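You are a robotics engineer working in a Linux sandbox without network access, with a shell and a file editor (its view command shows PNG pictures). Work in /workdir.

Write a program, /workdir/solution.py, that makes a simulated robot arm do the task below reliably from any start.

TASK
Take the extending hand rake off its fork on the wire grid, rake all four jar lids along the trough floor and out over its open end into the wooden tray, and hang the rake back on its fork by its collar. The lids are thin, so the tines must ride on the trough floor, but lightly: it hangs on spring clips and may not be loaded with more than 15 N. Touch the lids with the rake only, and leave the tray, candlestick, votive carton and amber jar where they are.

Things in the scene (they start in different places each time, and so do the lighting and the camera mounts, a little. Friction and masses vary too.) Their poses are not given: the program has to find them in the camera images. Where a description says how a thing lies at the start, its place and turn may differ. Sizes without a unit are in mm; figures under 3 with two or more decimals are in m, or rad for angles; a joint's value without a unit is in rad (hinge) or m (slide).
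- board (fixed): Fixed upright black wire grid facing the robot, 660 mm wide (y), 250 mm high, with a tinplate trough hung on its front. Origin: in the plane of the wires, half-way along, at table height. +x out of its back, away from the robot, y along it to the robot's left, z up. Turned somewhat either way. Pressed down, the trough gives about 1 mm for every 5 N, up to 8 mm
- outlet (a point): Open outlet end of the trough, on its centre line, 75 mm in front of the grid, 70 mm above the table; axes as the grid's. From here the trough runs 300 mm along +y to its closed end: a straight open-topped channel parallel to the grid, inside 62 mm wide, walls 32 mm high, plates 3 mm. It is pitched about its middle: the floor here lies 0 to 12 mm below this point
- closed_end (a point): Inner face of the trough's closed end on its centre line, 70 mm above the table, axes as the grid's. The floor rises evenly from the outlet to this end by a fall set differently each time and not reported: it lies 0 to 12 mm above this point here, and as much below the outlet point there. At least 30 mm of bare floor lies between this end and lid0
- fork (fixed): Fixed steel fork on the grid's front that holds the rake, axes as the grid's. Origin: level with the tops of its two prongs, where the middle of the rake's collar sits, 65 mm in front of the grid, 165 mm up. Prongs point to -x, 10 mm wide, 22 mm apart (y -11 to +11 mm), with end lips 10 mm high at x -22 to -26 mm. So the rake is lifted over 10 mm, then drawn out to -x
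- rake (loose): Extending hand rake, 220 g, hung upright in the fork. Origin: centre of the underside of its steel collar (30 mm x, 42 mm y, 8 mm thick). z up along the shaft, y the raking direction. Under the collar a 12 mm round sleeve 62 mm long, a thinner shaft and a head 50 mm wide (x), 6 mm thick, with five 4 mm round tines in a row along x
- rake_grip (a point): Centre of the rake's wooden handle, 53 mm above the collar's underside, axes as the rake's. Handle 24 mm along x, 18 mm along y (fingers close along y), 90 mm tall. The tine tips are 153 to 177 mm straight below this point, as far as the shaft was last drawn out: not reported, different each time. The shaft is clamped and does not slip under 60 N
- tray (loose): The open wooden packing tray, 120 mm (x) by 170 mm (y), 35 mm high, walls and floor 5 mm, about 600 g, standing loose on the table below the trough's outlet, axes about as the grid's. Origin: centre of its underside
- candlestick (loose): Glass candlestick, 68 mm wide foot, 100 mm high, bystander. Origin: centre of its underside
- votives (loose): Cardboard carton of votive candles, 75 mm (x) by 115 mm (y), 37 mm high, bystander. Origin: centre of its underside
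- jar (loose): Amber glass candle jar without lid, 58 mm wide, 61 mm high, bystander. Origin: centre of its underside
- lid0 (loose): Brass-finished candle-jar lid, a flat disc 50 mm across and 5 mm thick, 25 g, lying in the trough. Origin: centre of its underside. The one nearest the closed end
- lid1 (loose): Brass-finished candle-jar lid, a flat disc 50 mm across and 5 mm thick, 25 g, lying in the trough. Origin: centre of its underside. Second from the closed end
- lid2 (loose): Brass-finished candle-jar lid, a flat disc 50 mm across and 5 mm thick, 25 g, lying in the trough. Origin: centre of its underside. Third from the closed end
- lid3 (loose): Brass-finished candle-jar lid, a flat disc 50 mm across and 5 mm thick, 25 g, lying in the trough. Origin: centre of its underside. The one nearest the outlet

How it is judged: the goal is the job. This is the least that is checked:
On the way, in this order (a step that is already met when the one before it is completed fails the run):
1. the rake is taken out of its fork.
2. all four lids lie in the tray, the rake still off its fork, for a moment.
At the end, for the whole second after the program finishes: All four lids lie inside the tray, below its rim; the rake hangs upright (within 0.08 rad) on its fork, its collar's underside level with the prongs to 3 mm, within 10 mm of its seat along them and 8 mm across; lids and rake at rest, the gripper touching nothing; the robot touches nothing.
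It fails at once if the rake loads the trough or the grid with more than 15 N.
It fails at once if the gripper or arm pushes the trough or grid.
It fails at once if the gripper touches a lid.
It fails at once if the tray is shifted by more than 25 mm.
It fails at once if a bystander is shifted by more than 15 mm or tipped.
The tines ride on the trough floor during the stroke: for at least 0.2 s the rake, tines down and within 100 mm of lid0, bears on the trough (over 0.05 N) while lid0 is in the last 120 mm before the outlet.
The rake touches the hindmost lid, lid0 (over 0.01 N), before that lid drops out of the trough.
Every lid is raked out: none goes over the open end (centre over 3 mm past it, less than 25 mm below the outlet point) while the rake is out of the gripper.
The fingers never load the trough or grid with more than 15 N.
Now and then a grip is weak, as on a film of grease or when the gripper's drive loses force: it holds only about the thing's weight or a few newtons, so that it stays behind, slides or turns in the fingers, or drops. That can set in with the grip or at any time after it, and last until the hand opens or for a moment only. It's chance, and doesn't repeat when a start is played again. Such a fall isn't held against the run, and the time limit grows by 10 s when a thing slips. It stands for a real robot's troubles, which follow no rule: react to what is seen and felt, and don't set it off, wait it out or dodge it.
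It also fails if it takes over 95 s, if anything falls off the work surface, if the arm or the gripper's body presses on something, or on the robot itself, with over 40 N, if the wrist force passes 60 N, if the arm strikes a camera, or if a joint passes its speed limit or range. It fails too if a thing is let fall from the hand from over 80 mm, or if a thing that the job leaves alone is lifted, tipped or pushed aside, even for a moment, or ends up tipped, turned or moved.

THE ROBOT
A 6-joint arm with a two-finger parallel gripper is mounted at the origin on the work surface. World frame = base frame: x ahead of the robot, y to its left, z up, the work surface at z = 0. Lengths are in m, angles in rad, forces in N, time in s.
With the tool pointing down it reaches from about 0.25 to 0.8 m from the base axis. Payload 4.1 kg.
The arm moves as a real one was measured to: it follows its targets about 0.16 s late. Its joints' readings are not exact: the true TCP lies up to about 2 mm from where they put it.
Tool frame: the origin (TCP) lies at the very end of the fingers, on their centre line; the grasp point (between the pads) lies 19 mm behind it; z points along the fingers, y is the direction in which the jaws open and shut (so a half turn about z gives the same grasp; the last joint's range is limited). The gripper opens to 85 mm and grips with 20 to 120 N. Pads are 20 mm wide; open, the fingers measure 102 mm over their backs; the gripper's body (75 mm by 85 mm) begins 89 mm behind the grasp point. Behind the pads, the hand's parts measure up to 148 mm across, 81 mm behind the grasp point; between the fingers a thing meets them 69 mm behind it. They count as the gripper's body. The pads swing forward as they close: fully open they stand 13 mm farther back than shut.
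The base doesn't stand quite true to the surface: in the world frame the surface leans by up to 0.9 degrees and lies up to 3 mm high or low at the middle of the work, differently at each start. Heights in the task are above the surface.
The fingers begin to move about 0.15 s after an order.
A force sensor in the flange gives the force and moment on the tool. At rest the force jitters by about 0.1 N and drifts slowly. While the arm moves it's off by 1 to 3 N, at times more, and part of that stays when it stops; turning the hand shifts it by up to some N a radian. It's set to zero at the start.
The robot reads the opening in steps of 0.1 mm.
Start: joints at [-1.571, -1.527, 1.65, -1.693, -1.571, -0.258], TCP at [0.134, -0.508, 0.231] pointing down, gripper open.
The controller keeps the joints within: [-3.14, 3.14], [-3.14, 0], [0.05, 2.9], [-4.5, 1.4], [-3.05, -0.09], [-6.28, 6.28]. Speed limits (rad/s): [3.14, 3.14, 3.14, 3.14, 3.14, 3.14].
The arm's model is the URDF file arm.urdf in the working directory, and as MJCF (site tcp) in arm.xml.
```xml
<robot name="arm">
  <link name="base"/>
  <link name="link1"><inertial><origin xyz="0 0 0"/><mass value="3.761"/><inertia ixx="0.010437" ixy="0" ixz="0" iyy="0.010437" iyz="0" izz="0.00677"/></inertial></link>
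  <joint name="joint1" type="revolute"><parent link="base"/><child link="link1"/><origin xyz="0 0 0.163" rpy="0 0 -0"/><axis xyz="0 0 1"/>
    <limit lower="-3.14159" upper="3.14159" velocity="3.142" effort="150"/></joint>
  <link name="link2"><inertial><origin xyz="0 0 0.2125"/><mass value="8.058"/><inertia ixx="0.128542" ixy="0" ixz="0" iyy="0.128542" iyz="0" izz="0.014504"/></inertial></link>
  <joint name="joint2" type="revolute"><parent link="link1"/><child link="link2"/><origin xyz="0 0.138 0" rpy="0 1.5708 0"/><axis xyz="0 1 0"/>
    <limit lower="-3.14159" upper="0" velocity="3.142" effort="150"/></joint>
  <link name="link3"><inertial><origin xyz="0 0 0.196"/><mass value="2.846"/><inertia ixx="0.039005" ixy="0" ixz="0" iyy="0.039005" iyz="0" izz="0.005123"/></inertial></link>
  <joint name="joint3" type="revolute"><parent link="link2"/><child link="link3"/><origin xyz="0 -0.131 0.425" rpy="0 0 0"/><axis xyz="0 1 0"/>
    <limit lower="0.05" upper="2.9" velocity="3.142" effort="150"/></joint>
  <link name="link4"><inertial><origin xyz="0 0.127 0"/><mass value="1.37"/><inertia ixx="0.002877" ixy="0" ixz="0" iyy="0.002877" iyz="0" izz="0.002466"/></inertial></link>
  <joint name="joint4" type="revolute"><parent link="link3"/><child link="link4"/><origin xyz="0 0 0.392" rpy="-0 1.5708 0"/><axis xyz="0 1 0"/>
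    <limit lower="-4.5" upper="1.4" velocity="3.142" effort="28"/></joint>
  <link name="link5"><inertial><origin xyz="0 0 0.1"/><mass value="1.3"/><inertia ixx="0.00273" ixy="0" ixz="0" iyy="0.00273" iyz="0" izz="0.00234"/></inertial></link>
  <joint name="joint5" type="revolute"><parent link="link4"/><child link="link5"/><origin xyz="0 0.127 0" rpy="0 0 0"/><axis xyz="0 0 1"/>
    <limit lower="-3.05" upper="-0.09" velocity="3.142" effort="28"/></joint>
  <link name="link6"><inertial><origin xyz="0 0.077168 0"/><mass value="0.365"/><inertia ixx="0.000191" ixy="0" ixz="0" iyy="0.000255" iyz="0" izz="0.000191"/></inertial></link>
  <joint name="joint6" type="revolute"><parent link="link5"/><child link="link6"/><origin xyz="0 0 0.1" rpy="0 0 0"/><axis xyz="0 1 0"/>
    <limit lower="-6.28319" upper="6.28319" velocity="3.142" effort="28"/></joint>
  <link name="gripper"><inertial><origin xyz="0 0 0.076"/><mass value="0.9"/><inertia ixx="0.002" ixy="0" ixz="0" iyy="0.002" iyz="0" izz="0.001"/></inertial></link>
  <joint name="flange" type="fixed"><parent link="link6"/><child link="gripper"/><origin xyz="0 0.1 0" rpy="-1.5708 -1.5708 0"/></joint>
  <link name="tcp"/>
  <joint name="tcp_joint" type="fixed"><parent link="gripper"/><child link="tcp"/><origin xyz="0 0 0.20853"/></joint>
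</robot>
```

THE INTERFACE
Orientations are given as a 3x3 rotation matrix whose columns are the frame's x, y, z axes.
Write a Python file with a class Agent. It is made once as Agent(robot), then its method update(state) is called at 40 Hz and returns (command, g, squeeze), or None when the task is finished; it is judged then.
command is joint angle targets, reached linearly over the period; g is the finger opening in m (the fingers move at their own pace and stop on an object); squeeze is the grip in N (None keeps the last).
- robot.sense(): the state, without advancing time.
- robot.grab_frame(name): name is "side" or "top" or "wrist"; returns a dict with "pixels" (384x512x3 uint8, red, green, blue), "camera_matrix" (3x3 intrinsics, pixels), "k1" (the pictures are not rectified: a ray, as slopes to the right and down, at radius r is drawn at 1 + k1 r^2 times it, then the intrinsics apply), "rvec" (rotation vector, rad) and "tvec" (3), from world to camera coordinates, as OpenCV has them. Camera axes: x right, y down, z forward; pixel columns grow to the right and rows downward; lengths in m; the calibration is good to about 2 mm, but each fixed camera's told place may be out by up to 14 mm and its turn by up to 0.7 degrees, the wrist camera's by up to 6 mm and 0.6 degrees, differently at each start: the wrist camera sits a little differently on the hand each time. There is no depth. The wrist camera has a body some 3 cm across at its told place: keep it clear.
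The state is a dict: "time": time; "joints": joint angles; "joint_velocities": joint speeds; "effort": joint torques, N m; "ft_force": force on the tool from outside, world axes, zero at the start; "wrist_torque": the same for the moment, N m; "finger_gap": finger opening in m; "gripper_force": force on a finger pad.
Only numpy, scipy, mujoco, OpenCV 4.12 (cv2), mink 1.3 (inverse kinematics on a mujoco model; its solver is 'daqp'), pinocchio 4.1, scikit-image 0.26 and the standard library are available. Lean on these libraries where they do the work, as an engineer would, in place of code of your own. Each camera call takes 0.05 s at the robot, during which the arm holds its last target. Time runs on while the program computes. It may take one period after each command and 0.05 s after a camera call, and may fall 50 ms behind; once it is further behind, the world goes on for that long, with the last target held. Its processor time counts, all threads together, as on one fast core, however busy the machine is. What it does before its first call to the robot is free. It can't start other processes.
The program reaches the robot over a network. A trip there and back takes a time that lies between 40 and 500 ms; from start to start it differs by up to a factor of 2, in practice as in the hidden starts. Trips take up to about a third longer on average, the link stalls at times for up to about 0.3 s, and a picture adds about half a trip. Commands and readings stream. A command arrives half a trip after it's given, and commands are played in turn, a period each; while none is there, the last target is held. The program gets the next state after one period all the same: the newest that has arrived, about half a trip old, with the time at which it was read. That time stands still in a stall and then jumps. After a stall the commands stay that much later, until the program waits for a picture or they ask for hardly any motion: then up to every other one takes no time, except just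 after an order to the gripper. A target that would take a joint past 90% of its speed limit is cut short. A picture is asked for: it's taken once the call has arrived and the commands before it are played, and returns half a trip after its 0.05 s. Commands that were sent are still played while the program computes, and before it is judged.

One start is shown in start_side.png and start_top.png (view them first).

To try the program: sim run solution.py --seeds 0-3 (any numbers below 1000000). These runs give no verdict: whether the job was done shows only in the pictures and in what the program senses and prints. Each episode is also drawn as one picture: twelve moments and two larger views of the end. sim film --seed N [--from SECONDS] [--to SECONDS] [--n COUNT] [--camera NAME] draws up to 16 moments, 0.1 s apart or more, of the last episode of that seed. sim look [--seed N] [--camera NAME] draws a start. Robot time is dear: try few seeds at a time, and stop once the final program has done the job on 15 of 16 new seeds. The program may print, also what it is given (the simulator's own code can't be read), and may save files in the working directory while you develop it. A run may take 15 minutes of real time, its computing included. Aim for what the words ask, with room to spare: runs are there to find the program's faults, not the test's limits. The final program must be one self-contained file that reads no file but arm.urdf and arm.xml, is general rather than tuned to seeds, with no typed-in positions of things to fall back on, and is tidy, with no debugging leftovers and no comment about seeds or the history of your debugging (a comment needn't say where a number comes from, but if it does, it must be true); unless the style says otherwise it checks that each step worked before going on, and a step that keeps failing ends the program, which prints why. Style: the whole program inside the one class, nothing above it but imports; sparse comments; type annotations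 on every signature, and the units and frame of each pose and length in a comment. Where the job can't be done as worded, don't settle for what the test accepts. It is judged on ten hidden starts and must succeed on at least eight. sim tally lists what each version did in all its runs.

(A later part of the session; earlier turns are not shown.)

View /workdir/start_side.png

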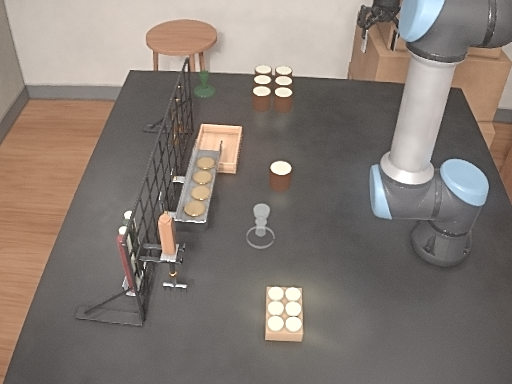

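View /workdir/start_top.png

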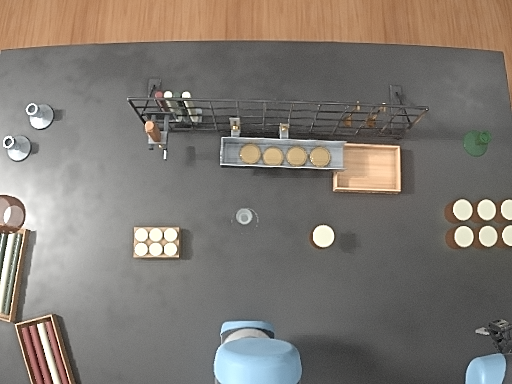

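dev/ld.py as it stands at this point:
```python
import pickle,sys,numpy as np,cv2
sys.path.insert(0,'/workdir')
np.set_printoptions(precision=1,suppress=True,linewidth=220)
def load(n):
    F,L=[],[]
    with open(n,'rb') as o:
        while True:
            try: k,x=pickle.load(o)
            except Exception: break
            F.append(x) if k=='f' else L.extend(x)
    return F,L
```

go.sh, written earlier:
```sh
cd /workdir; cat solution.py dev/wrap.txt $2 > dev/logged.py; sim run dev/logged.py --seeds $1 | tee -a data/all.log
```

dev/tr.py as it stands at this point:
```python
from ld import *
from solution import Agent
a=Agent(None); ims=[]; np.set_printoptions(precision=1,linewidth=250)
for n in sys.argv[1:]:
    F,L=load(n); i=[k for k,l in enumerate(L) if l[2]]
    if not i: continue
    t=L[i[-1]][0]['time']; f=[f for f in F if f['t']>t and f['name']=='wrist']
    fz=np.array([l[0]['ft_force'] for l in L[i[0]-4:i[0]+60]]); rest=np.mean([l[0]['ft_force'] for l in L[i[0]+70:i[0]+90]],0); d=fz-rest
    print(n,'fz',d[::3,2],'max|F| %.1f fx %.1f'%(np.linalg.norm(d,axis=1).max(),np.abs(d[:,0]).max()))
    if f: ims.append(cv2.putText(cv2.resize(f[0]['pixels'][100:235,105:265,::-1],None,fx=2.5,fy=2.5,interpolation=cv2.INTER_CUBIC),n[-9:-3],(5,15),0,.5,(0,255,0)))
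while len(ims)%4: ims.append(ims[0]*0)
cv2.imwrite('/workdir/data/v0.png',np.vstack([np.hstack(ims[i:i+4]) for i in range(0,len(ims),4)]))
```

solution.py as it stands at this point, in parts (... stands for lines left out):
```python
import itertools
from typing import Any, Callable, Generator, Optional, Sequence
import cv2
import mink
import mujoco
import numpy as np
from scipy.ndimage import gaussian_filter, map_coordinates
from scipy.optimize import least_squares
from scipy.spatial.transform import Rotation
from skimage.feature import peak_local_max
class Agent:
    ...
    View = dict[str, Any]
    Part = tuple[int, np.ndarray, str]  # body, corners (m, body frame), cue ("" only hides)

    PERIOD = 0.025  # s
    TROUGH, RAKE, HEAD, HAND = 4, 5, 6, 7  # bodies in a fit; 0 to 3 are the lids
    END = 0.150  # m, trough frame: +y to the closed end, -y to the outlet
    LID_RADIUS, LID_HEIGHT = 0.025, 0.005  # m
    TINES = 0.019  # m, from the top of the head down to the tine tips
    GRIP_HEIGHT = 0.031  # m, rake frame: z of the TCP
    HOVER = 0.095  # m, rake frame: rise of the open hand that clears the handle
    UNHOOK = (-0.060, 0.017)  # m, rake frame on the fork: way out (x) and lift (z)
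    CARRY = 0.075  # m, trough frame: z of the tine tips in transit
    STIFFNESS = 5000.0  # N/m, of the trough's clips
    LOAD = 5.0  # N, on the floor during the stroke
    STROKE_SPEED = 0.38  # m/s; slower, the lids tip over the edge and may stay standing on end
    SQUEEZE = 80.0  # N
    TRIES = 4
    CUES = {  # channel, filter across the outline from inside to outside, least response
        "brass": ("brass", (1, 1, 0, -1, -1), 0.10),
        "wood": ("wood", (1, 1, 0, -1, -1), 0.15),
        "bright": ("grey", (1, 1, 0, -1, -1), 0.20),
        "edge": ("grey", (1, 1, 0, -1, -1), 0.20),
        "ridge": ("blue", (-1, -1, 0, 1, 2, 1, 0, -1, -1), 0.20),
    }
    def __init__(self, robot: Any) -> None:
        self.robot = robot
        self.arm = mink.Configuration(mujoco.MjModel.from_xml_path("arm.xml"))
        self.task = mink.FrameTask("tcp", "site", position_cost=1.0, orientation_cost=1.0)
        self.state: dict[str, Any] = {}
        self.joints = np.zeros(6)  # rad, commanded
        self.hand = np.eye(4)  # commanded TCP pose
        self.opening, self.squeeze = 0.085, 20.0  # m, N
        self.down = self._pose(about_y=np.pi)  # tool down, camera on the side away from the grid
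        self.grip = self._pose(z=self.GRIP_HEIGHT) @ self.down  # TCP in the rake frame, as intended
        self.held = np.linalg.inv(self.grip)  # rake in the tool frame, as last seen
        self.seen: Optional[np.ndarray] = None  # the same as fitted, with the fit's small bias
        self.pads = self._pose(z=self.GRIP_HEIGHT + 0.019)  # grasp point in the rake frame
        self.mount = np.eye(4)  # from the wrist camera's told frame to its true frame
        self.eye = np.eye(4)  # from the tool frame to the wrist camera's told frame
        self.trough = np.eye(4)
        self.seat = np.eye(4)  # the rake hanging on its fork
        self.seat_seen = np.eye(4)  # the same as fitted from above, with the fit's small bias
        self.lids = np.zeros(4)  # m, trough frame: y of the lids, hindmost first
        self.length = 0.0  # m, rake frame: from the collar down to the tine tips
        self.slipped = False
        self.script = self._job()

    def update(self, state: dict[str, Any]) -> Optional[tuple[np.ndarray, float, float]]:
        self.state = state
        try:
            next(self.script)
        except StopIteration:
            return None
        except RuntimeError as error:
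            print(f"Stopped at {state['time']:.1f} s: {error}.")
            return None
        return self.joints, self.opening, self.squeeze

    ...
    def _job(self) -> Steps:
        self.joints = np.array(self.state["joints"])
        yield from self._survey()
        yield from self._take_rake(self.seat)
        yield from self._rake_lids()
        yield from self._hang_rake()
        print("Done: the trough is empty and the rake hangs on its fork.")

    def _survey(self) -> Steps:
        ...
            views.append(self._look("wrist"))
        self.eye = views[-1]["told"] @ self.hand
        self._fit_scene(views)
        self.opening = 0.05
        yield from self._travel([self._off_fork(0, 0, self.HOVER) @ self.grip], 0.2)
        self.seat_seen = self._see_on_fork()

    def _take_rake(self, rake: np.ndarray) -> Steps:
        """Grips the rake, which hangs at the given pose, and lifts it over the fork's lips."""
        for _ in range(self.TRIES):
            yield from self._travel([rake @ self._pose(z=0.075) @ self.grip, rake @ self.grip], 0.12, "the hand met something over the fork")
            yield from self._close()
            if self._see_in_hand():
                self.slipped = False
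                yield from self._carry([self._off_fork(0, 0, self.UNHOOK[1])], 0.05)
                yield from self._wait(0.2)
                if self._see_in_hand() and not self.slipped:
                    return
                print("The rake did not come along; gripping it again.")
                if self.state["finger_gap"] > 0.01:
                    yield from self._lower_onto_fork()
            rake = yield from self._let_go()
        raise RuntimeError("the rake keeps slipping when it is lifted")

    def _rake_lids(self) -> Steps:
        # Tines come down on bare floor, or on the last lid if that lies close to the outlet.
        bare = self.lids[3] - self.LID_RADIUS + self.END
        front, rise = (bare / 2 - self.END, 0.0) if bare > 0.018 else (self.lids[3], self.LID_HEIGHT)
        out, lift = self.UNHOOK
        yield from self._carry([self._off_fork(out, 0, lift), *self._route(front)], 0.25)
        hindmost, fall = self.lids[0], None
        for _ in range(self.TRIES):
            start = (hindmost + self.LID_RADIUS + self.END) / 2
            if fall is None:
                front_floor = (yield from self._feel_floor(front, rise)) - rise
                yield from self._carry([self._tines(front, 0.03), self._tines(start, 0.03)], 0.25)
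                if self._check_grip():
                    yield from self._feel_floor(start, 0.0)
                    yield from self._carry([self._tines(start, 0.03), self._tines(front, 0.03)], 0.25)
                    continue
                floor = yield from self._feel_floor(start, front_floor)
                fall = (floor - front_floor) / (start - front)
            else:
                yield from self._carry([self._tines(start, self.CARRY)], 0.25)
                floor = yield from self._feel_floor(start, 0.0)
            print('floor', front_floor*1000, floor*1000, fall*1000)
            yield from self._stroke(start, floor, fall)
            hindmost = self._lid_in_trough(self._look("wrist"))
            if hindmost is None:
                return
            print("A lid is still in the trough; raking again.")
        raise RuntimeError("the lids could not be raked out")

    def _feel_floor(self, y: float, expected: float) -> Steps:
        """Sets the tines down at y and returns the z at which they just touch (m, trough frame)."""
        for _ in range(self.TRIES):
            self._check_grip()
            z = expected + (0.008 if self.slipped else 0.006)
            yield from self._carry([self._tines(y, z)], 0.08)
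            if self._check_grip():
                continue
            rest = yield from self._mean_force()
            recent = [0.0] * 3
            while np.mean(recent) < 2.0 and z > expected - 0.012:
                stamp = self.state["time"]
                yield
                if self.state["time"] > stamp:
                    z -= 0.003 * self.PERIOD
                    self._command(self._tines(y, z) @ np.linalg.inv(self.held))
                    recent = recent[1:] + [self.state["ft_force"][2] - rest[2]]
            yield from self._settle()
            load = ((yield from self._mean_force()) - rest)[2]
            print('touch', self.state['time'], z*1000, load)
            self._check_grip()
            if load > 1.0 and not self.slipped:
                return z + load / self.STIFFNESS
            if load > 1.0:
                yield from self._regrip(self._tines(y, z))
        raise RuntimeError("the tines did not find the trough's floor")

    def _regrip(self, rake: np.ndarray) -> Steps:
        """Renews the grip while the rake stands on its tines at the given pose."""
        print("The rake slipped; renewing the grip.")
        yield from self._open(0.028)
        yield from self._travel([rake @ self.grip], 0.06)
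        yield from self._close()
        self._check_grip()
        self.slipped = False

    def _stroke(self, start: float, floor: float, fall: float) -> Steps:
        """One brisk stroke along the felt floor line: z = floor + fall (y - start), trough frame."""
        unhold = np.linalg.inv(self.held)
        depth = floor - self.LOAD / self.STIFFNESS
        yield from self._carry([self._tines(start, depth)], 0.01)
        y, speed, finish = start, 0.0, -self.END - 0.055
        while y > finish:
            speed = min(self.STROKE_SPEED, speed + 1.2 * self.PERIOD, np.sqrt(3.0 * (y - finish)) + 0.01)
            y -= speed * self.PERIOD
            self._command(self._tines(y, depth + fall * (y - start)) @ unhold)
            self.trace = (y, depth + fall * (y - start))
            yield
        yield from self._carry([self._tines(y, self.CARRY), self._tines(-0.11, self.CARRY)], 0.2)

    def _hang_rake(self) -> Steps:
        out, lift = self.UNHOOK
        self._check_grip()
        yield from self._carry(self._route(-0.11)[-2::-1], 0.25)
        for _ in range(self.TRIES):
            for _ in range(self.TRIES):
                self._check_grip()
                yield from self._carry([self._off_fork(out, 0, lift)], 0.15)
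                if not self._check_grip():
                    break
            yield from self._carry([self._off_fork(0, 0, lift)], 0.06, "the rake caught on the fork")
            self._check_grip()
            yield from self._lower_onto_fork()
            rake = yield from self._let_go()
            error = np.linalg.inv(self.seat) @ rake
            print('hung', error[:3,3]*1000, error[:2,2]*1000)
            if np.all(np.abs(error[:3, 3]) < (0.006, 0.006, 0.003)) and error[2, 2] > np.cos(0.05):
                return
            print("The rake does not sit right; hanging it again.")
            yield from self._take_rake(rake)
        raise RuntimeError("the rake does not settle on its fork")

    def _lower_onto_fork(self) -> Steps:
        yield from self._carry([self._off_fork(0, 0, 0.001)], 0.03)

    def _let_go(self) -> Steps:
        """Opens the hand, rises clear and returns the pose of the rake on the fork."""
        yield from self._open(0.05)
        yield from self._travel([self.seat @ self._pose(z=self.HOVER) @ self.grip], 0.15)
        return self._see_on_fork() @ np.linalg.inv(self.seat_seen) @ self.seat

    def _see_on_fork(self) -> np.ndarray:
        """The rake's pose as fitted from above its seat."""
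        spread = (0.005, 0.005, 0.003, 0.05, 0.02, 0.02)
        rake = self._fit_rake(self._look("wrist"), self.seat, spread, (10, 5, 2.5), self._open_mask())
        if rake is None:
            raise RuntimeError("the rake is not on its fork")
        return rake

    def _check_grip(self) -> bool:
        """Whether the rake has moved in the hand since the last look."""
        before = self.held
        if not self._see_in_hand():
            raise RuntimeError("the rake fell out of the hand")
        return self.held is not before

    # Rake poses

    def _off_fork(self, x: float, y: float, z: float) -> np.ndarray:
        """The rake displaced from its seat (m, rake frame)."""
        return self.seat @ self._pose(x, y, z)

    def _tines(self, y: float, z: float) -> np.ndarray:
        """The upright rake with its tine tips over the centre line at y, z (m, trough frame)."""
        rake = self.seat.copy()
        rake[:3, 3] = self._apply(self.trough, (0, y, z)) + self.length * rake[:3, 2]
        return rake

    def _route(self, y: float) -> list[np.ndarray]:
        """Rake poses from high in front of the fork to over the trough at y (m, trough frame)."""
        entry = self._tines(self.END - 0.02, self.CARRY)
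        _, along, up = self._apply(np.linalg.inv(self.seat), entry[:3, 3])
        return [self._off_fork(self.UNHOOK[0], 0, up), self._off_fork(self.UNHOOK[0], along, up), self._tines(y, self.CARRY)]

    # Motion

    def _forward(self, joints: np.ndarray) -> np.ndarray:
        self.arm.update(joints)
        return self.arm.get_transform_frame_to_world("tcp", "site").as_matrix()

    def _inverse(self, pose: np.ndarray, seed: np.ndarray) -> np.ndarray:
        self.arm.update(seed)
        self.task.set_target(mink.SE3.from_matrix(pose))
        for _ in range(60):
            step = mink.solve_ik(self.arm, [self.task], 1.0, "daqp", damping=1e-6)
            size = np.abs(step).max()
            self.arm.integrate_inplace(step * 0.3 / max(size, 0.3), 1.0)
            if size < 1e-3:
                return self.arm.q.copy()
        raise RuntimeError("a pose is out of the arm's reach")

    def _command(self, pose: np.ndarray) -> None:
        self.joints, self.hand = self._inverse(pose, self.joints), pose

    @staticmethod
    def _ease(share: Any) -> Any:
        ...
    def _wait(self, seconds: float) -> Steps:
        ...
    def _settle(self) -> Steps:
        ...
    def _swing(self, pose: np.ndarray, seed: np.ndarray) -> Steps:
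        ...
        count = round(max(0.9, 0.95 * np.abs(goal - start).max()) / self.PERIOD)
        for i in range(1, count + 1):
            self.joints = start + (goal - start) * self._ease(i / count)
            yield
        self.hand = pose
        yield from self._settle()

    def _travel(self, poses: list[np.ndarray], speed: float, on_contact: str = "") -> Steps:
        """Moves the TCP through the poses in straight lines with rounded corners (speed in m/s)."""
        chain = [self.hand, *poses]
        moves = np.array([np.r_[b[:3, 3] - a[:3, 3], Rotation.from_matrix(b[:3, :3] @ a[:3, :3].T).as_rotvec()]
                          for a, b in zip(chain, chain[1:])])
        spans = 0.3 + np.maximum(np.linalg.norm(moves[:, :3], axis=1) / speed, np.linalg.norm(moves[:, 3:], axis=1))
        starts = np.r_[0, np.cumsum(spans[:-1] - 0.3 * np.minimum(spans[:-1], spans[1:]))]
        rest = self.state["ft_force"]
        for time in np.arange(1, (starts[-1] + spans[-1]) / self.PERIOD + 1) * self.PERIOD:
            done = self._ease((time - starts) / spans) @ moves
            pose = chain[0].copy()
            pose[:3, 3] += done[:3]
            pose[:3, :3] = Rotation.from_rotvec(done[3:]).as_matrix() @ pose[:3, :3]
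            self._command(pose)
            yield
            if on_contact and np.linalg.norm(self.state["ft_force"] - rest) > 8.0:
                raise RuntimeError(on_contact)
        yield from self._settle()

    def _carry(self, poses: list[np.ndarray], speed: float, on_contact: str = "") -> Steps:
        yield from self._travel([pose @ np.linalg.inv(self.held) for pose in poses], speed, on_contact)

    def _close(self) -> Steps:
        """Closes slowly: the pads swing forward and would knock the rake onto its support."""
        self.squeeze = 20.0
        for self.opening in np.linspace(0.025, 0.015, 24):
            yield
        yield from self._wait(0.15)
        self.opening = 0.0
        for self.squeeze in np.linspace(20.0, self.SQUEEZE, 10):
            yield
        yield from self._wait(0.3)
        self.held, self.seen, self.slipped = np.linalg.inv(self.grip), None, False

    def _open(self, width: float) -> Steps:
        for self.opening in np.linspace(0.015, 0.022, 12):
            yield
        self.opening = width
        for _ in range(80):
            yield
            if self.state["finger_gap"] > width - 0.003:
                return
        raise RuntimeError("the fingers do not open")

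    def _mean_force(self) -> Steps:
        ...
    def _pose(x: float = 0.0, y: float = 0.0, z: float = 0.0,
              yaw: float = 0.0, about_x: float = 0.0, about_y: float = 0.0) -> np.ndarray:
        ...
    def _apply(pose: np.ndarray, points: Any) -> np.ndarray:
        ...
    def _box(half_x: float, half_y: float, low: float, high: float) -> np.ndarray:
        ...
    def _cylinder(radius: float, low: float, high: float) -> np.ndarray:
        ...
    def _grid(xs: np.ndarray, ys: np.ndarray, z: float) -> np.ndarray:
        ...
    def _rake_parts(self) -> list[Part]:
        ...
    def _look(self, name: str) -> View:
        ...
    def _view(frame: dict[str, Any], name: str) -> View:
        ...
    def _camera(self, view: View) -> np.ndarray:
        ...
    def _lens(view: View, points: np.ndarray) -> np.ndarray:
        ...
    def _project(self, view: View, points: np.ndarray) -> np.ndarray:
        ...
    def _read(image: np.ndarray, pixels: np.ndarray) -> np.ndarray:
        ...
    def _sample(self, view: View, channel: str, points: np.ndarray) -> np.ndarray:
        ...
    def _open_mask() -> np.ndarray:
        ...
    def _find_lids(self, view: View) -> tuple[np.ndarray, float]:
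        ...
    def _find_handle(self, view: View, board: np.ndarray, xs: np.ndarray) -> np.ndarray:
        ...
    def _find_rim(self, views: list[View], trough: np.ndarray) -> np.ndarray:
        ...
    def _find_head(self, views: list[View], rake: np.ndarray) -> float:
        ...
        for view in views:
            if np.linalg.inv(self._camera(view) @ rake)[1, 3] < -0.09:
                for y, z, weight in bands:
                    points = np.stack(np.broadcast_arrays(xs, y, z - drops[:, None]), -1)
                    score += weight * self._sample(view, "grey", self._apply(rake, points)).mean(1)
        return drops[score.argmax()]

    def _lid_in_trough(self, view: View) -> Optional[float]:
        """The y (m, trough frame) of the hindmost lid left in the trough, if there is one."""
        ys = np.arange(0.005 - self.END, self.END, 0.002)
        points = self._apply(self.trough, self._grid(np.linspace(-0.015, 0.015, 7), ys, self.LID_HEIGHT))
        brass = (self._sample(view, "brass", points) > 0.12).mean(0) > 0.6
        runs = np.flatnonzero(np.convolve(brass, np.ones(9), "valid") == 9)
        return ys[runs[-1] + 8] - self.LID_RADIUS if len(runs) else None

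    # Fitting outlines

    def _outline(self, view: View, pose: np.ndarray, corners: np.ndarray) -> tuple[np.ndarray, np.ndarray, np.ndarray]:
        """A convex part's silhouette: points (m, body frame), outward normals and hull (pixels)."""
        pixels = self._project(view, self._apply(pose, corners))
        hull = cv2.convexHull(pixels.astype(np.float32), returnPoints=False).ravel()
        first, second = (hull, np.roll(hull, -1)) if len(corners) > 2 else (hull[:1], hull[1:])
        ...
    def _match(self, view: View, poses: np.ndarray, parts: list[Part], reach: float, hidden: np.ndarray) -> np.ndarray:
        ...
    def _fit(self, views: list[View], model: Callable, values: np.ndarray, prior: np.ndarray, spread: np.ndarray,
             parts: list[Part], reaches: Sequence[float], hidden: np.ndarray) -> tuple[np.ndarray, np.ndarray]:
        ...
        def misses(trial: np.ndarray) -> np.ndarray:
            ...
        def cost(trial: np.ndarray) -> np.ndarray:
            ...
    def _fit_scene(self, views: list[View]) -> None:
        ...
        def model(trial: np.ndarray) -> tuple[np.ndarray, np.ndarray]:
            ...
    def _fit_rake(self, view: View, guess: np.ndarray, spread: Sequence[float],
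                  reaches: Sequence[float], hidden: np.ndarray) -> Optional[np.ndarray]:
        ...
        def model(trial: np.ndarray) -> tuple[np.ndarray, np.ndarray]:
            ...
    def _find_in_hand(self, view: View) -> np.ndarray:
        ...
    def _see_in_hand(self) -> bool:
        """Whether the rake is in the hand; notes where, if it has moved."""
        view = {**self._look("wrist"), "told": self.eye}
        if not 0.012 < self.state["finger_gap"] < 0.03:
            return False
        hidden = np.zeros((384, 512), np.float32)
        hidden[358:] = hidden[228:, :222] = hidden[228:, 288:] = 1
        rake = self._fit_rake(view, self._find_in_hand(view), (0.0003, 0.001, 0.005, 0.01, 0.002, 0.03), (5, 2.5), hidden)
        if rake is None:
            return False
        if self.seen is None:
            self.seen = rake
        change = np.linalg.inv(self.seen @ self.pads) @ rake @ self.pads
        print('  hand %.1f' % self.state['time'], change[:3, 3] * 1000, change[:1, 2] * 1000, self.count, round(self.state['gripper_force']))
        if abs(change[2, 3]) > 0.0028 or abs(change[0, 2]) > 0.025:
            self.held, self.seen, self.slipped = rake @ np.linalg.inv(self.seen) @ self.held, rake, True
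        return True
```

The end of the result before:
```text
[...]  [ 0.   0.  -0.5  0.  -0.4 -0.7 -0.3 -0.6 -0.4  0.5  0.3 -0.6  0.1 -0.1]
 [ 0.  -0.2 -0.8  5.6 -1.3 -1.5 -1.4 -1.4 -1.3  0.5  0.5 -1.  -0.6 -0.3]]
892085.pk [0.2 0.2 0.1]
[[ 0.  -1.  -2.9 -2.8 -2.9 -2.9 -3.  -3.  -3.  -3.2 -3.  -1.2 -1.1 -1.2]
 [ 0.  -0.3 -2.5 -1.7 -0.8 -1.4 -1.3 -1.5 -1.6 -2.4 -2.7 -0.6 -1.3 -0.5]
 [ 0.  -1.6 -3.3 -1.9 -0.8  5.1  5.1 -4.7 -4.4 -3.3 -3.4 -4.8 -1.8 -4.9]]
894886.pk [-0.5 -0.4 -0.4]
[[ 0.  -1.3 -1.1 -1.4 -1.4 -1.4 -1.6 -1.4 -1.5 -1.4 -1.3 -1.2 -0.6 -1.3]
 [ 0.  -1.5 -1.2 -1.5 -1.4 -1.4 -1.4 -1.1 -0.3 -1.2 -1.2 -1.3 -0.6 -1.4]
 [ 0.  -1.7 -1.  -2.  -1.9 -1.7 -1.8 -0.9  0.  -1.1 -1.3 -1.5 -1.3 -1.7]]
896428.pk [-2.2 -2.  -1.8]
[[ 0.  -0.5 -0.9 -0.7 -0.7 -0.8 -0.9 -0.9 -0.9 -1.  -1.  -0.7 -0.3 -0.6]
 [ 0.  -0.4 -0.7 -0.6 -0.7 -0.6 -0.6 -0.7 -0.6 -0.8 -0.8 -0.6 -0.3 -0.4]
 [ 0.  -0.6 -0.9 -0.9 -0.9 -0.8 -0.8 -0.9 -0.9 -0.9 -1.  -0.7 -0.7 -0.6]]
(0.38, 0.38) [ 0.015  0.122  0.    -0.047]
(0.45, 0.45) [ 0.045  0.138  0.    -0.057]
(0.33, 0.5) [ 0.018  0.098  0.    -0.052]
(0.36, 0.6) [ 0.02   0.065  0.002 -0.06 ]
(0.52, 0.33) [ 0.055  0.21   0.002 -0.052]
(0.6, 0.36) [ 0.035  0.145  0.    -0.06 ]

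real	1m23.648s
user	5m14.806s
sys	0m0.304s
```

```bash
cd /workdir; cp solution.py dev/v2.py; python3 - <<'E'
s=open('solution.py').read()
i=s.index("    def _take_rake("); j=s.index("    # Motion")
s=s[:i]+'''    def _take_rake(self, rake: np.ndarray) -> Steps:
        """Grips the rake, which hangs at the given pose, and lifts it over the fork's lips."""
        for _ in range(self.TRIES):
            approach = [rake @ self._pose(z=0.075) @ self.grip, rake @ self.grip]
            if not (yield from self._travel(approach, 0.12, guarded=True)):
                raise RuntimeError("the hand met something on its way down to the handle")
            yield from self._close()
            if self._see_in_hand() and not self.slipped:
                yield from self._carry([self._off_fork(0, 0, self.LIFT)], 0.05)
                yield from self._wait(0.2)
                if self._see_in_hand():
                    if not self.slipped:
                        return
                    yield from self._set_down(self.seat, 0.004, 0.001)
            print("The grip on the rake is not sound; taking it again.")
            rake = yield from self._let_go()
        raise RuntimeError("the rake keeps slipping when it is lifted")

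    def _rake_lids(self) -> Steps:
        """Empties the trough; returns whether the lids were seen to arrive in the tray."""
        start = (self.lids[0] + self.LID_RADIUS + self.END) / 2
        bare = self.lids[3] - self.LID_RADIUS + self.END
        front = bare / 2 - self.END if bare > 0.018 else self.lids[3]
        yield from self._carry([self._off_fork(self.OUT, 0, self.LIFT), *self._route(start)], 0.25)
        floor, fall, empty_tray = yield from self._gauge_floor(start, front)
        for _ in range(self.TRIES):
            yield from self._stroke(start, floor, fall)
            yield from self._skim(-self.END - self.OVERRUN)
            yield from self._skim(front)
            view = self._look("wrist")
            yield from self._skim(start)
            if not self._lid_in_trough(view):
                if self.slipped:
                    yield from self._feel_floor(start, floor)
                return self._lids_in_tray(empty_tray, view)
            print("A lid is still in the trough; raking again.")
            floor = yield from self._feel_floor(start, floor)
        raise RuntimeError("the lids could not be raked out")

    def _gauge_floor(self, start: float, front: float) -> Steps:
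        """Feels the floor at both ends (y in m, trough frame) and leaves the tines on it at start.

        Returns its z there, its fall and a view of the empty tray. A slip too small to see would
        falsify the fall, so the floor at start must feel the same before and after.
        """
        floor = yield from self._feel_floor(start, 0.0)
        for _ in range(self.TRIES):
            grips = self.grips
            yield from self._skim(front)
            view = self._look("wrist")
            front_floor = yield from self._feel_floor(front, floor)
            if front_floor > floor + 0.002:
                front_floor -= self.LID_HEIGHT
            yield from self._skim(start)
            before, floor = floor, (yield from self._feel_floor(start, floor))
            print('floor', before*1000, front_floor*1000, floor*1000, (floor - front_floor) / (start - front)*1000)
            if self.grips == grips:
                if abs(floor - before) < 0.0004:
                    return floor, (floor - front_floor) / (start - front), view
                self.slipped = True
                floor = yield from self._feel_floor(start, before)
        raise RuntimeError("the floor's height does not repeat")

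    def _feel_floor(self, y: float, expected: float) -> Steps:
        """Sets the tines down at y and returns the z at which they just touch (m, trough frame)."""
        rake = self._tines(y, expected)
        for attempt in range(self.TRIES):
            z, load = yield from self._set_down(rake, 0.007, 0.003)
            print('touch', self.state['time'], (expected + z)*1000, load)
            self._check_grip()
            if self.slipped:
                print("The grip is weak or has slipped; renewing it while the rake stands on its tines.")
                yield from self._open(0.028)
                yield from self._travel([rake @ self.grip], 0.06)
                yield from self._close()
                self._check_grip()
                self.slipped = False
            elif load > 1.0:
                return expected + z + load / self.STIFFNESS
            yield from self._carry([rake @ self._pose(z=0.005)], 0.03)
        raise RuntimeError("the tines did not find the trough's floor with a sound grip")

    def _skim(self, y: float) -> Steps:
        """Carries the rake along the trough to y (m, trough frame), its tines clear of the lids."""
        now = self._apply(np.linalg.inv(self.trough) @ self.hand @ self.held, (0, 0, -self.length))[1]
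        yield from self._carry([self._tines(now, self.SKIM), self._tines(y, self.SKIM)], 0.25)
        self._check_grip()

    def _stroke(self, start: float, floor: float, fall: float) -> Steps:
        """One brisk stroke along the felt floor line: z = floor + fall (y - start), trough frame."""
        depth = floor - self.LOAD / self.STIFFNESS
        yield from self._carry([self._tines(start, depth)], 0.01)
        y, speed, finish = start, 0.0, -self.END - self.OVERRUN
        while y > finish:
            speed = min(self.STROKE_SPEED, speed + 1.2 * self.PERIOD, np.sqrt(3.0 * (y - finish)) + 0.01)
            y -= speed * self.PERIOD
            self._command(self._tines(y, depth + fall * (y - start)) @ np.linalg.inv(self.held))
            self.trace = (y, depth + fall * (y - start))
            yield

    def _hang_rake(self) -> Steps:
        start = (self.lids[0] + self.LID_RADIUS + self.END) / 2
        yield from self._carry(self._route(start)[::-1], 0.25)
        for _ in range(self.TRIES + 2):
            self._check_grip()
            yield from self._carry([self._off_fork(self.OUT, 0, self.LIFT)], 0.15)
            if self._check_grip():
                continue
            if not (yield from self._carry([self._off_fork(0, 0, self.LIFT)], 0.05, guarded=True)):
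                print("The rake caught on the fork; backing off.")
                continue
            yield from self._set_down(self.seat, 0.004, 0.001)
            rake = yield from self._let_go()
            error = np.linalg.inv(self.seat) @ rake
            print('hung', error[:3,3]*1000, error[:2,2]*1000)
            if np.all(np.abs(error[:3, 3]) < (0.006, 0.006, 0.004)) and error[2, 2] > np.cos(0.05):
                return
            print("The rake does not sit right; hanging it again.")
            yield from self._take_rake(rake)
        raise RuntimeError("the rake does not settle on its fork")

    def _set_down(self, rake: np.ndarray, margin: float, speed: float) -> Steps:
        """Lowers the rake until it is borne, creeping (m/s) within margin (m) of the given pose.

        Returns how far above that pose it stopped (m, rake frame) and the load on the support (N).
        """
        self._check_grip()
        for _ in range(self.TRIES):
            z = min(margin, (np.linalg.inv(rake) @ self.hand @ self.held)[2, 3])
            yield from self._carry([rake @ self._pose(z=z)], 0.08)
            if not self._check_grip():
                break
        rest = yield from self._mean_force()
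        recent = [0.0] * 3
        while np.mean(recent) < 1.8 and z > -margin:
            stamp = self.state["time"]
            yield
            if self.state["time"] > stamp:  # no advance while the link stalls
                z -= speed * self.PERIOD
                self._command(rake @ self._pose(z=z) @ np.linalg.inv(self.held))
                recent = recent[1:] + [self.state["ft_force"][2] - rest[2]]
        yield from self._wait(0.35)
        return z, ((yield from self._mean_force()) - rest)[2]

    def _let_go(self) -> Steps:
        """Opens the hand, rises clear and returns the pose of the rake on the fork."""
        yield from self._open(0.05)
        yield from self._travel([self._off_fork(0, 0, self.HOVER) @ self.grip], 0.15)
        return self._see_on_fork() @ np.linalg.inv(self.seat_seen) @ self.seat

    def _check_grip(self) -> bool:
        """Whether the rake has moved in the hand since the last look."""
        before = self.held
        if not self._see_in_hand():
            raise RuntimeError("the rake fell out of the hand")
        return self.held is not before

    # Rake poses

    def _off_fork(self, x: float, y: float, z: float) -> np.ndarray:
        """The rake displaced from its seat (m, rake frame)."""
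        return self.seat @ self._pose(x, y, z)

    def _tines(self, y: float, z: float) -> np.ndarray:
        """The upright rake with its tine tips over the centre line at y, z (m, trough frame)."""
        rake = self.seat.copy()
        rake[:3, 3] = self._apply(self.trough, (0, y, z)) + self.length * rake[:3, 2]
        return rake

    def _route(self, y: float) -> list[np.ndarray]:
        """Rake poses from high in front of the fork to over the trough at y (m, trough frame)."""
        entry = self._tines(y, self.CARRY)
        _, along, up = self._apply(np.linalg.inv(self.seat), entry[:3, 3])
        return [self._off_fork(self.OUT, 0, up), self._off_fork(self.OUT, along, up), entry]

'''+s[j:]
def R(a,b):
    global s
    assert a in s,a
    s=s.replace(a,b)
R('''    UNHOOK = (-0.060, 0.017)  # m, rake frame on the fork: way out (x) and lift (z)
    CARRY = 0.075  # m, trough frame: z of the tine tips in transit
''','''    OUT, LIFT = -0.060, 0.017  # m, frame of the hanging rake: x and z that clear the fork
    CARRY, SKIM = 0.060, 0.025  # m, trough frame: z of the tine tips over the walls, over the lids
    OVERRUN = 0.055  # m, trough frame: how far past the outlet the stroke ends
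''')
R("TINES = 0.019","TINES = 0.021")
R("    SQUEEZE = 80.0  # N","    SQUEEZE, HARD_SQUEEZE = 80.0, 120.0  # N")
R('''        yield from self._rake_lids()
        yield from self._hang_rake()
        print("Done: the trough is empty and the rake hangs on its fork.")''','''        delivered = yield from self._rake_lids()
        yield from self._hang_rake()
        if not delivered:
            raise RuntimeError("the trough is empty, but not all of the lids seem to be in the tray")
        print("Done: the lids are in the tray and the rake hangs on its fork.")''')
R('''        self.slipped = False
        self.script''','''        self.grips = 0
        self.gripping = self.slipped = False
        self.script''')
R('''        self.state = state
        try:''','''        self.state = state
        if self.gripping and (self.slipped or state["gripper_force"] < 0.75 * self.SQUEEZE):
            self.slipped, self.squeeze = True, self.HARD_SQUEEZE
        try:''')
R('''        self.seen: Optional[np.ndarray] = None  # the same as fitted, with the fit's small bias
''','''        self.bias: Optional[np.ndarray] = None  # true rake in the frame of the rake as fitted in the hand
''')
R('''speed: float, on_contact: str = "") -> Steps:
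        """Moves the TCP through the poses in straight lines with rounded corners (speed in m/s)."""''','''speed: float, guarded: bool = False) -> Steps:
        """Moves the TCP through the poses, rounding the corners (m/s); returns whether it arrived."""''')
R('''            if on_contact and np.linalg.norm(self.state["ft_force"] - rest) > 8.0:
                raise RuntimeError(on_contact)
        yield from self._settle()
''','''            if guarded and np.linalg.norm(self.state["ft_force"] - rest) > 6.0:
                self._command(self._forward(self.state["joints"]))
                yield from self._settle()
                return False
        yield from self._settle()
        return True
''')
R('''speed: float, on_contact: str = "") -> Steps:
        yield from self._travel([pose @ np.linalg.inv(self.held) for pose in poses], speed, on_contact)''','''speed: float, guarded: bool = False) -> Steps:
        """As _travel, for poses of the rake."""
        return (yield from self._travel([pose @ np.linalg.inv(self.held) for pose in poses], speed, guarded))''')
R('''        yield from self._wait(0.3)
        self.held, self.seen, self.slipped = np.linalg.inv(self.grip), None, False
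''','''        for _ in range(32):
            yield
            if self.state["gripper_force"] > 0.92 * self.SQUEEZE:
                break
        self.held, self.gripping, self.slipped = np.linalg.inv(self.grip), True, False
        self.grips += 1
        yield
''')
R('''    def _open(self, width: float) -> Steps:
''','''    def _open(self, width: float) -> Steps:
        self.gripping = False
''')
i=s.index("        if self.seen is None")
s=s[:i]+'''        if self.bias is None:
            self.bias = np.linalg.inv(rake) @ self.held
        rake = rake @ self.bias
        change = np.linalg.inv(self.held @ self.pads) @ rake @ self.pads
        print('  hand %.1f' % self.state['time'], change[:3, 3] * 1000, change[:1, 2] * 1000, self.count, round(self.state['gripper_force']))
        if abs(change[2, 3]) > 0.003 or abs(change[0, 2]) > 0.025:
            self.held, self.slipped = rake, True
        return True

    def _see_on_fork(self) -> np.ndarray:
        """The rake's pose as fitted from above its seat."""
        spread = (0.005, 0.005, 0.003, 0.05, 0.02, 0.02)
        rake = self._fit_rake(self._look("wrist"), self.seat, spread, (10, 5, 2.5), self._open_mask())
        if rake is None:
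            raise RuntimeError("the rake is not on its fork")
        return rake
'''
i=s.index("    def _lid_in_trough"); j=s.index("    # Fitting outlines")
s=s[:i]+'''    def _lid_in_trough(self, view: View) -> bool:
        points = self._grid(np.linspace(-0.015, 0.015, 7), np.arange(0.005 - self.END, self.END, 0.002), self.LID_HEIGHT)
        brass = (self._sample(view, "brass", self._apply(self.trough, points)) > 0.12).mean(0) > 0.6
        return bool(np.convolve(brass, np.ones(11), "valid").max() == 11)

    def _lids_in_tray(self, before: View, after: View) -> bool:
        """Whether something has arrived in the tray and no new brass lies around it."""
        step = 0.002
        points = self._apply(self.trough, self._grid(np.arange(-0.14, 0.08, step), np.arange(-0.38, -0.1, step), -0.04))
        old, new = ({channel: gaussian_filter(self._sample(view, channel, points), 1) for channel in ("wood", "brass", "grey")}
                    for view in (before, after))
        warm = old["wood"] > 0.15
        shapes, _ = cv2.findContours(warm.astype(np.uint8), cv2.RETR_EXTERNAL, cv2.CHAIN_APPROX_SIMPLE)
        if not shapes:
            return False
        tray = cv2.fillConvexPoly(np.zeros(warm.shape, np.uint8), cv2.convexHull(max(shapes, key=cv2.contourArea)), 1) > 0
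        changed = (np.abs(new["grey"] - old["grey"]) > 0.08) | (np.abs(new["wood"] - old["wood"]) > 0.05)
        stray = (new["brass"] > 0.13) & ~warm & ~tray
        lid = np.pi * (self.LID_RADIUS / step) ** 2
        print('tray', (changed & tray).sum() / lid, stray.sum() / lid)
        return bool((changed & tray).sum() > 0.7 * lid and stray.sum() < 0.5 * lid)

'''+s[j:]
open('solution.py','w').write(s)
E
cat > dev/flt.sh <<'E'
grep -v -E "hand [0-9.]+ \[ *-?[01]\.[0-9]? +-?[01]\.[0-9]? +-?[01]\.[0-9]? *\] \[ *-?1?[0-9]\.[0-9]?\] [0-9]+ (7|8)[0-9]$|drawn|printed|scene"
E
bash dev/go.sh 12-15 | bash dev/flt.sh
```

```text
seed 12: ran (57.69 s, 0.52 s of it while the program computed)
  peaks (forces smoothed over 0.04 s; joint_speed as a share of its limit): {'wrist_N': 4.76, 'joint_speed': 0.61}
    data/run_215198200.pk
    touch 21.7083 0.09999999999998416 4.139177862390044
    touch 29.6417 -2.3471644275220225 4.0092806082614825
    touch 36.5667 0.35283557247797703 4.0210915206525835
    floor 0.9278355724779929 -1.5453083058697263 1.1570538766084937 10.244462017288967
    tray 4.540881512343485 0.0
    hung [-0.2 -0.8  0.5] [-1.4 10.4]
    Done: the lids are in the tray and the rake hangs on its fork.
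seed 13: ran (53.28 s, 0.53 s of it while the program computed)
  peaks (forces smoothed over 0.04 s; joint_speed as a share of its limit): {'wrist_N': 3.54, 'joint_speed': 0.61}
    data/run_215198326.pk
    touch 20.6167 0.774999999999984 3.929129004480537
      hand 24.4 [ 0.3 -0.1 -4.8] [-21.] 52 78
      hand 25.2 [-0.1  0.2  2.6] [10.4] 65 121
    touch 29.125 -5.506019465182757 3.5816355740741677
      hand 29.1 [-0.1  0.1  2.8] [10.2] 60 121
    The grip is weak or has slipped; renewing it while the rake stands on its tines.
      hand 31.6 [ -0.3  -0.5 -10.7] [11.9] 48 78
    touch 37.9833 -5.4391741991039115 0.22067515203435462
    touch 44.4083 -5.4391741991039115 0.13933537235114235
    touch 50.7833 -5.4391741991039115 0.641282006777661
    Stopped at 51.9 s: the tines did not find the trough's floor with a sound grip.
seed 14: ran (52.77 s, 0.53 s of it while the program computed)
  peaks (forces smoothed over 0.04 s; joint_speed as a share of its limit): {'wrist_N': 3.51, 'joint_speed': 0.61}
    data/run_215198189.pk
    touch 21.4083 -0.8750000000000158 3.8865213872702986
    touch 28.8667 -2.3976957225459716 3.8210378655005606
      hand 28.9 [ 0.1  0.1 -7.6] [-18.1] 33 78
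    The grip is weak or has slipped; renewing it while the rake stands on its tines.
    touch 35.1333 -0.2726957225459841 3.863026325863187
      hand 35.1 [ 0.2  0.1 -9.2] [-11.3] 35 78
    The grip is weak or has slipped; renewing it while the rake stands on its tines.
      hand 37.2 [ 0.1 -0.  -8.5] [-15.7] 34 78
    touch 43.775 -7.097695722546015 0.409502743371978
      hand 45.0 [-0.1 -0.  -2.6] [-1.] 40 78
      hand 45.4 [-0.1  0.  -2.3] [-1.9] 37 78
    touch 50.2417 -7.097695722546001 0.26076888163881584
    Stopped at 51.4 s: the tines did not find the trough's floor with a sound grip.
seed 15: ran (55.18 s, 0.52 s of it while the program computed)
  peaks (forces smoothed over 0.04 s; joint_speed as a share of its limit): {'wrist_N': 4.77, 'joint_speed': 0.61}
    data/run_215198224.pk
    touch 20.4667 1.2999999999999838 3.6979475281473144
    touch 27.9833 -0.7854104943705686 3.8113273630610323
    touch 34.725 1.314589505629431 4.0426084065663925
    floor 2.0395895056294466 -0.02314502175836217 2.1231111869427095 8.02807213575255
    tray 11.941968337980038 0.0
    hung [-0.8 -0.8  0.6] [-3.6  5.6]
    Done: the lids are in the tray and the rake hangs on its fork.
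4 run
```

```bash
cd /workdir; python3 dev/tr.py data/run_215198200.pk data/run_215198224.pk; cat > dev/ov2.py <<'E'
from ld import *
rows=[]
for n in sys.argv[1:]:
    n,ts=n.split(':'); F,L=load(n); ims=[]
    for t in ts.split(','):
        f=min(F,key=lambda f:abs(f['t']-float(t))); ims.append(cv2.putText(cv2.resize(f['pixels'][155:365,205:305,::-1],None,fx=3,fy=3,interpolation=cv2.INTER_CUBIC),t,(3,15),0,.5,(0,255,0)))
    rows.append(np.hstack(ims))
cv2.imwrite('/workdir/data/v0.png',np.vstack(rows))
E
python3 dev/ov2.py data/run_215198326.pk:12.5,20.6,24.4,25.2,31.6,38 data/run_215198189.pk:12.5,21.4,28.9,35.1,37.2,45.4
```

View /workdir/data/v0.png

```text
data/run_215198200.pk fz [ 4.1  4.2  4.4  4.4  4.4  4.   3.6  3.1  3.7  4.6  3.6  4.   2.4  3.   5.8  4.2  4.7 -1.2 -1.1 -0.3 -1.8 -0.7] max|F| 6.9 fx 1.7
data/run_215198224.pk fz [ 4.8  4.5  4.7  5.1  4.4  4.1  4.3  3.9  3.9  3.1  4.4  5.1  4.5  4.2  4.   4.5  6.4 -0.3  0.  -0.8 -1.2 -0.5] max|F| 7.0 fx 1.5
```

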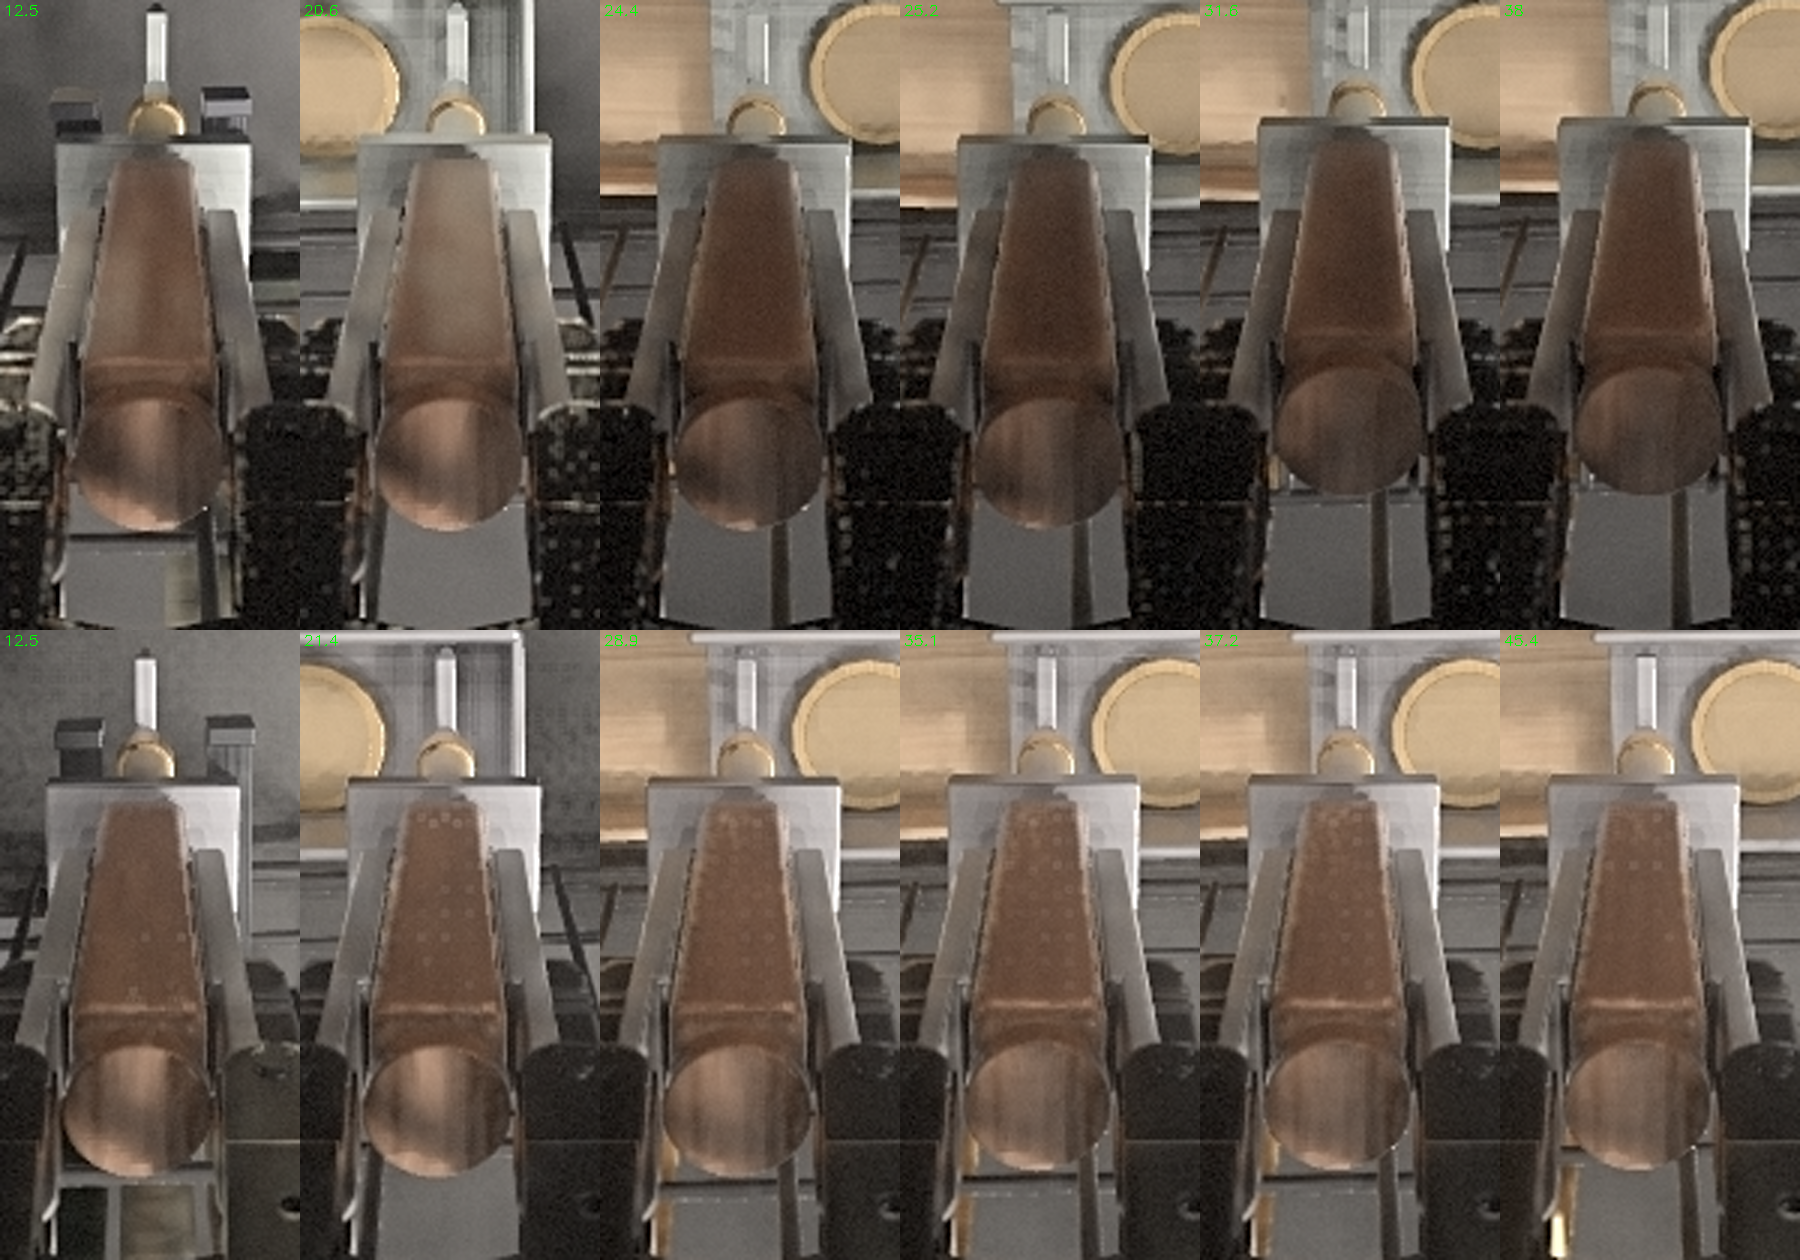

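```bash
cd /workdir; cat > dev/gt.txt <<'E'
    def _job(self):
        self.joints = np.array(self.state["joints"])
        yield from self._survey()
        yield from self._travel([self.seat @ self.grip], 0.12)
        yield from self._close()
        self._look('wrist')
        yield from self._open(0.024)
        for x,z,t in [(0,0,0),(0,.002,0),(0,.005,0),(.003,.003,0),(0,-.008,0),(0,0,.04),(0,.005,-.1),(0,.015,.2),(0,.02,0),(-.002,.035,-.05),(0,.05,0)]:
            yield from self._travel([self.seat @ self._pose(x,0,z) @ self.pads @ self._pose(about_y=t) @ np.linalg.inv(self.pads) @ self.grip], 0.08)
            self._look('wrist')
        yield
E
bash dev/go.sh 13,14 dev/gt.txt | bash dev/flt.sh
```

```text
seed 13: ran (24.59 s, 0.5 s of it while the program computed)
  peaks (forces smoothed over 0.04 s; joint_speed as a share of its limit): {'wrist_N': 2.9, 'joint_speed': 0.61}
    data/run_215293717.pk
seed 14: ran (24.49 s, 0.48 s of it while the program computed)
  peaks (forces smoothed over 0.04 s; joint_speed as a share of its limit): {'wrist_N': 2.84, 'joint_speed': 0.61}
    data/run_215293593.pk
2 run
```

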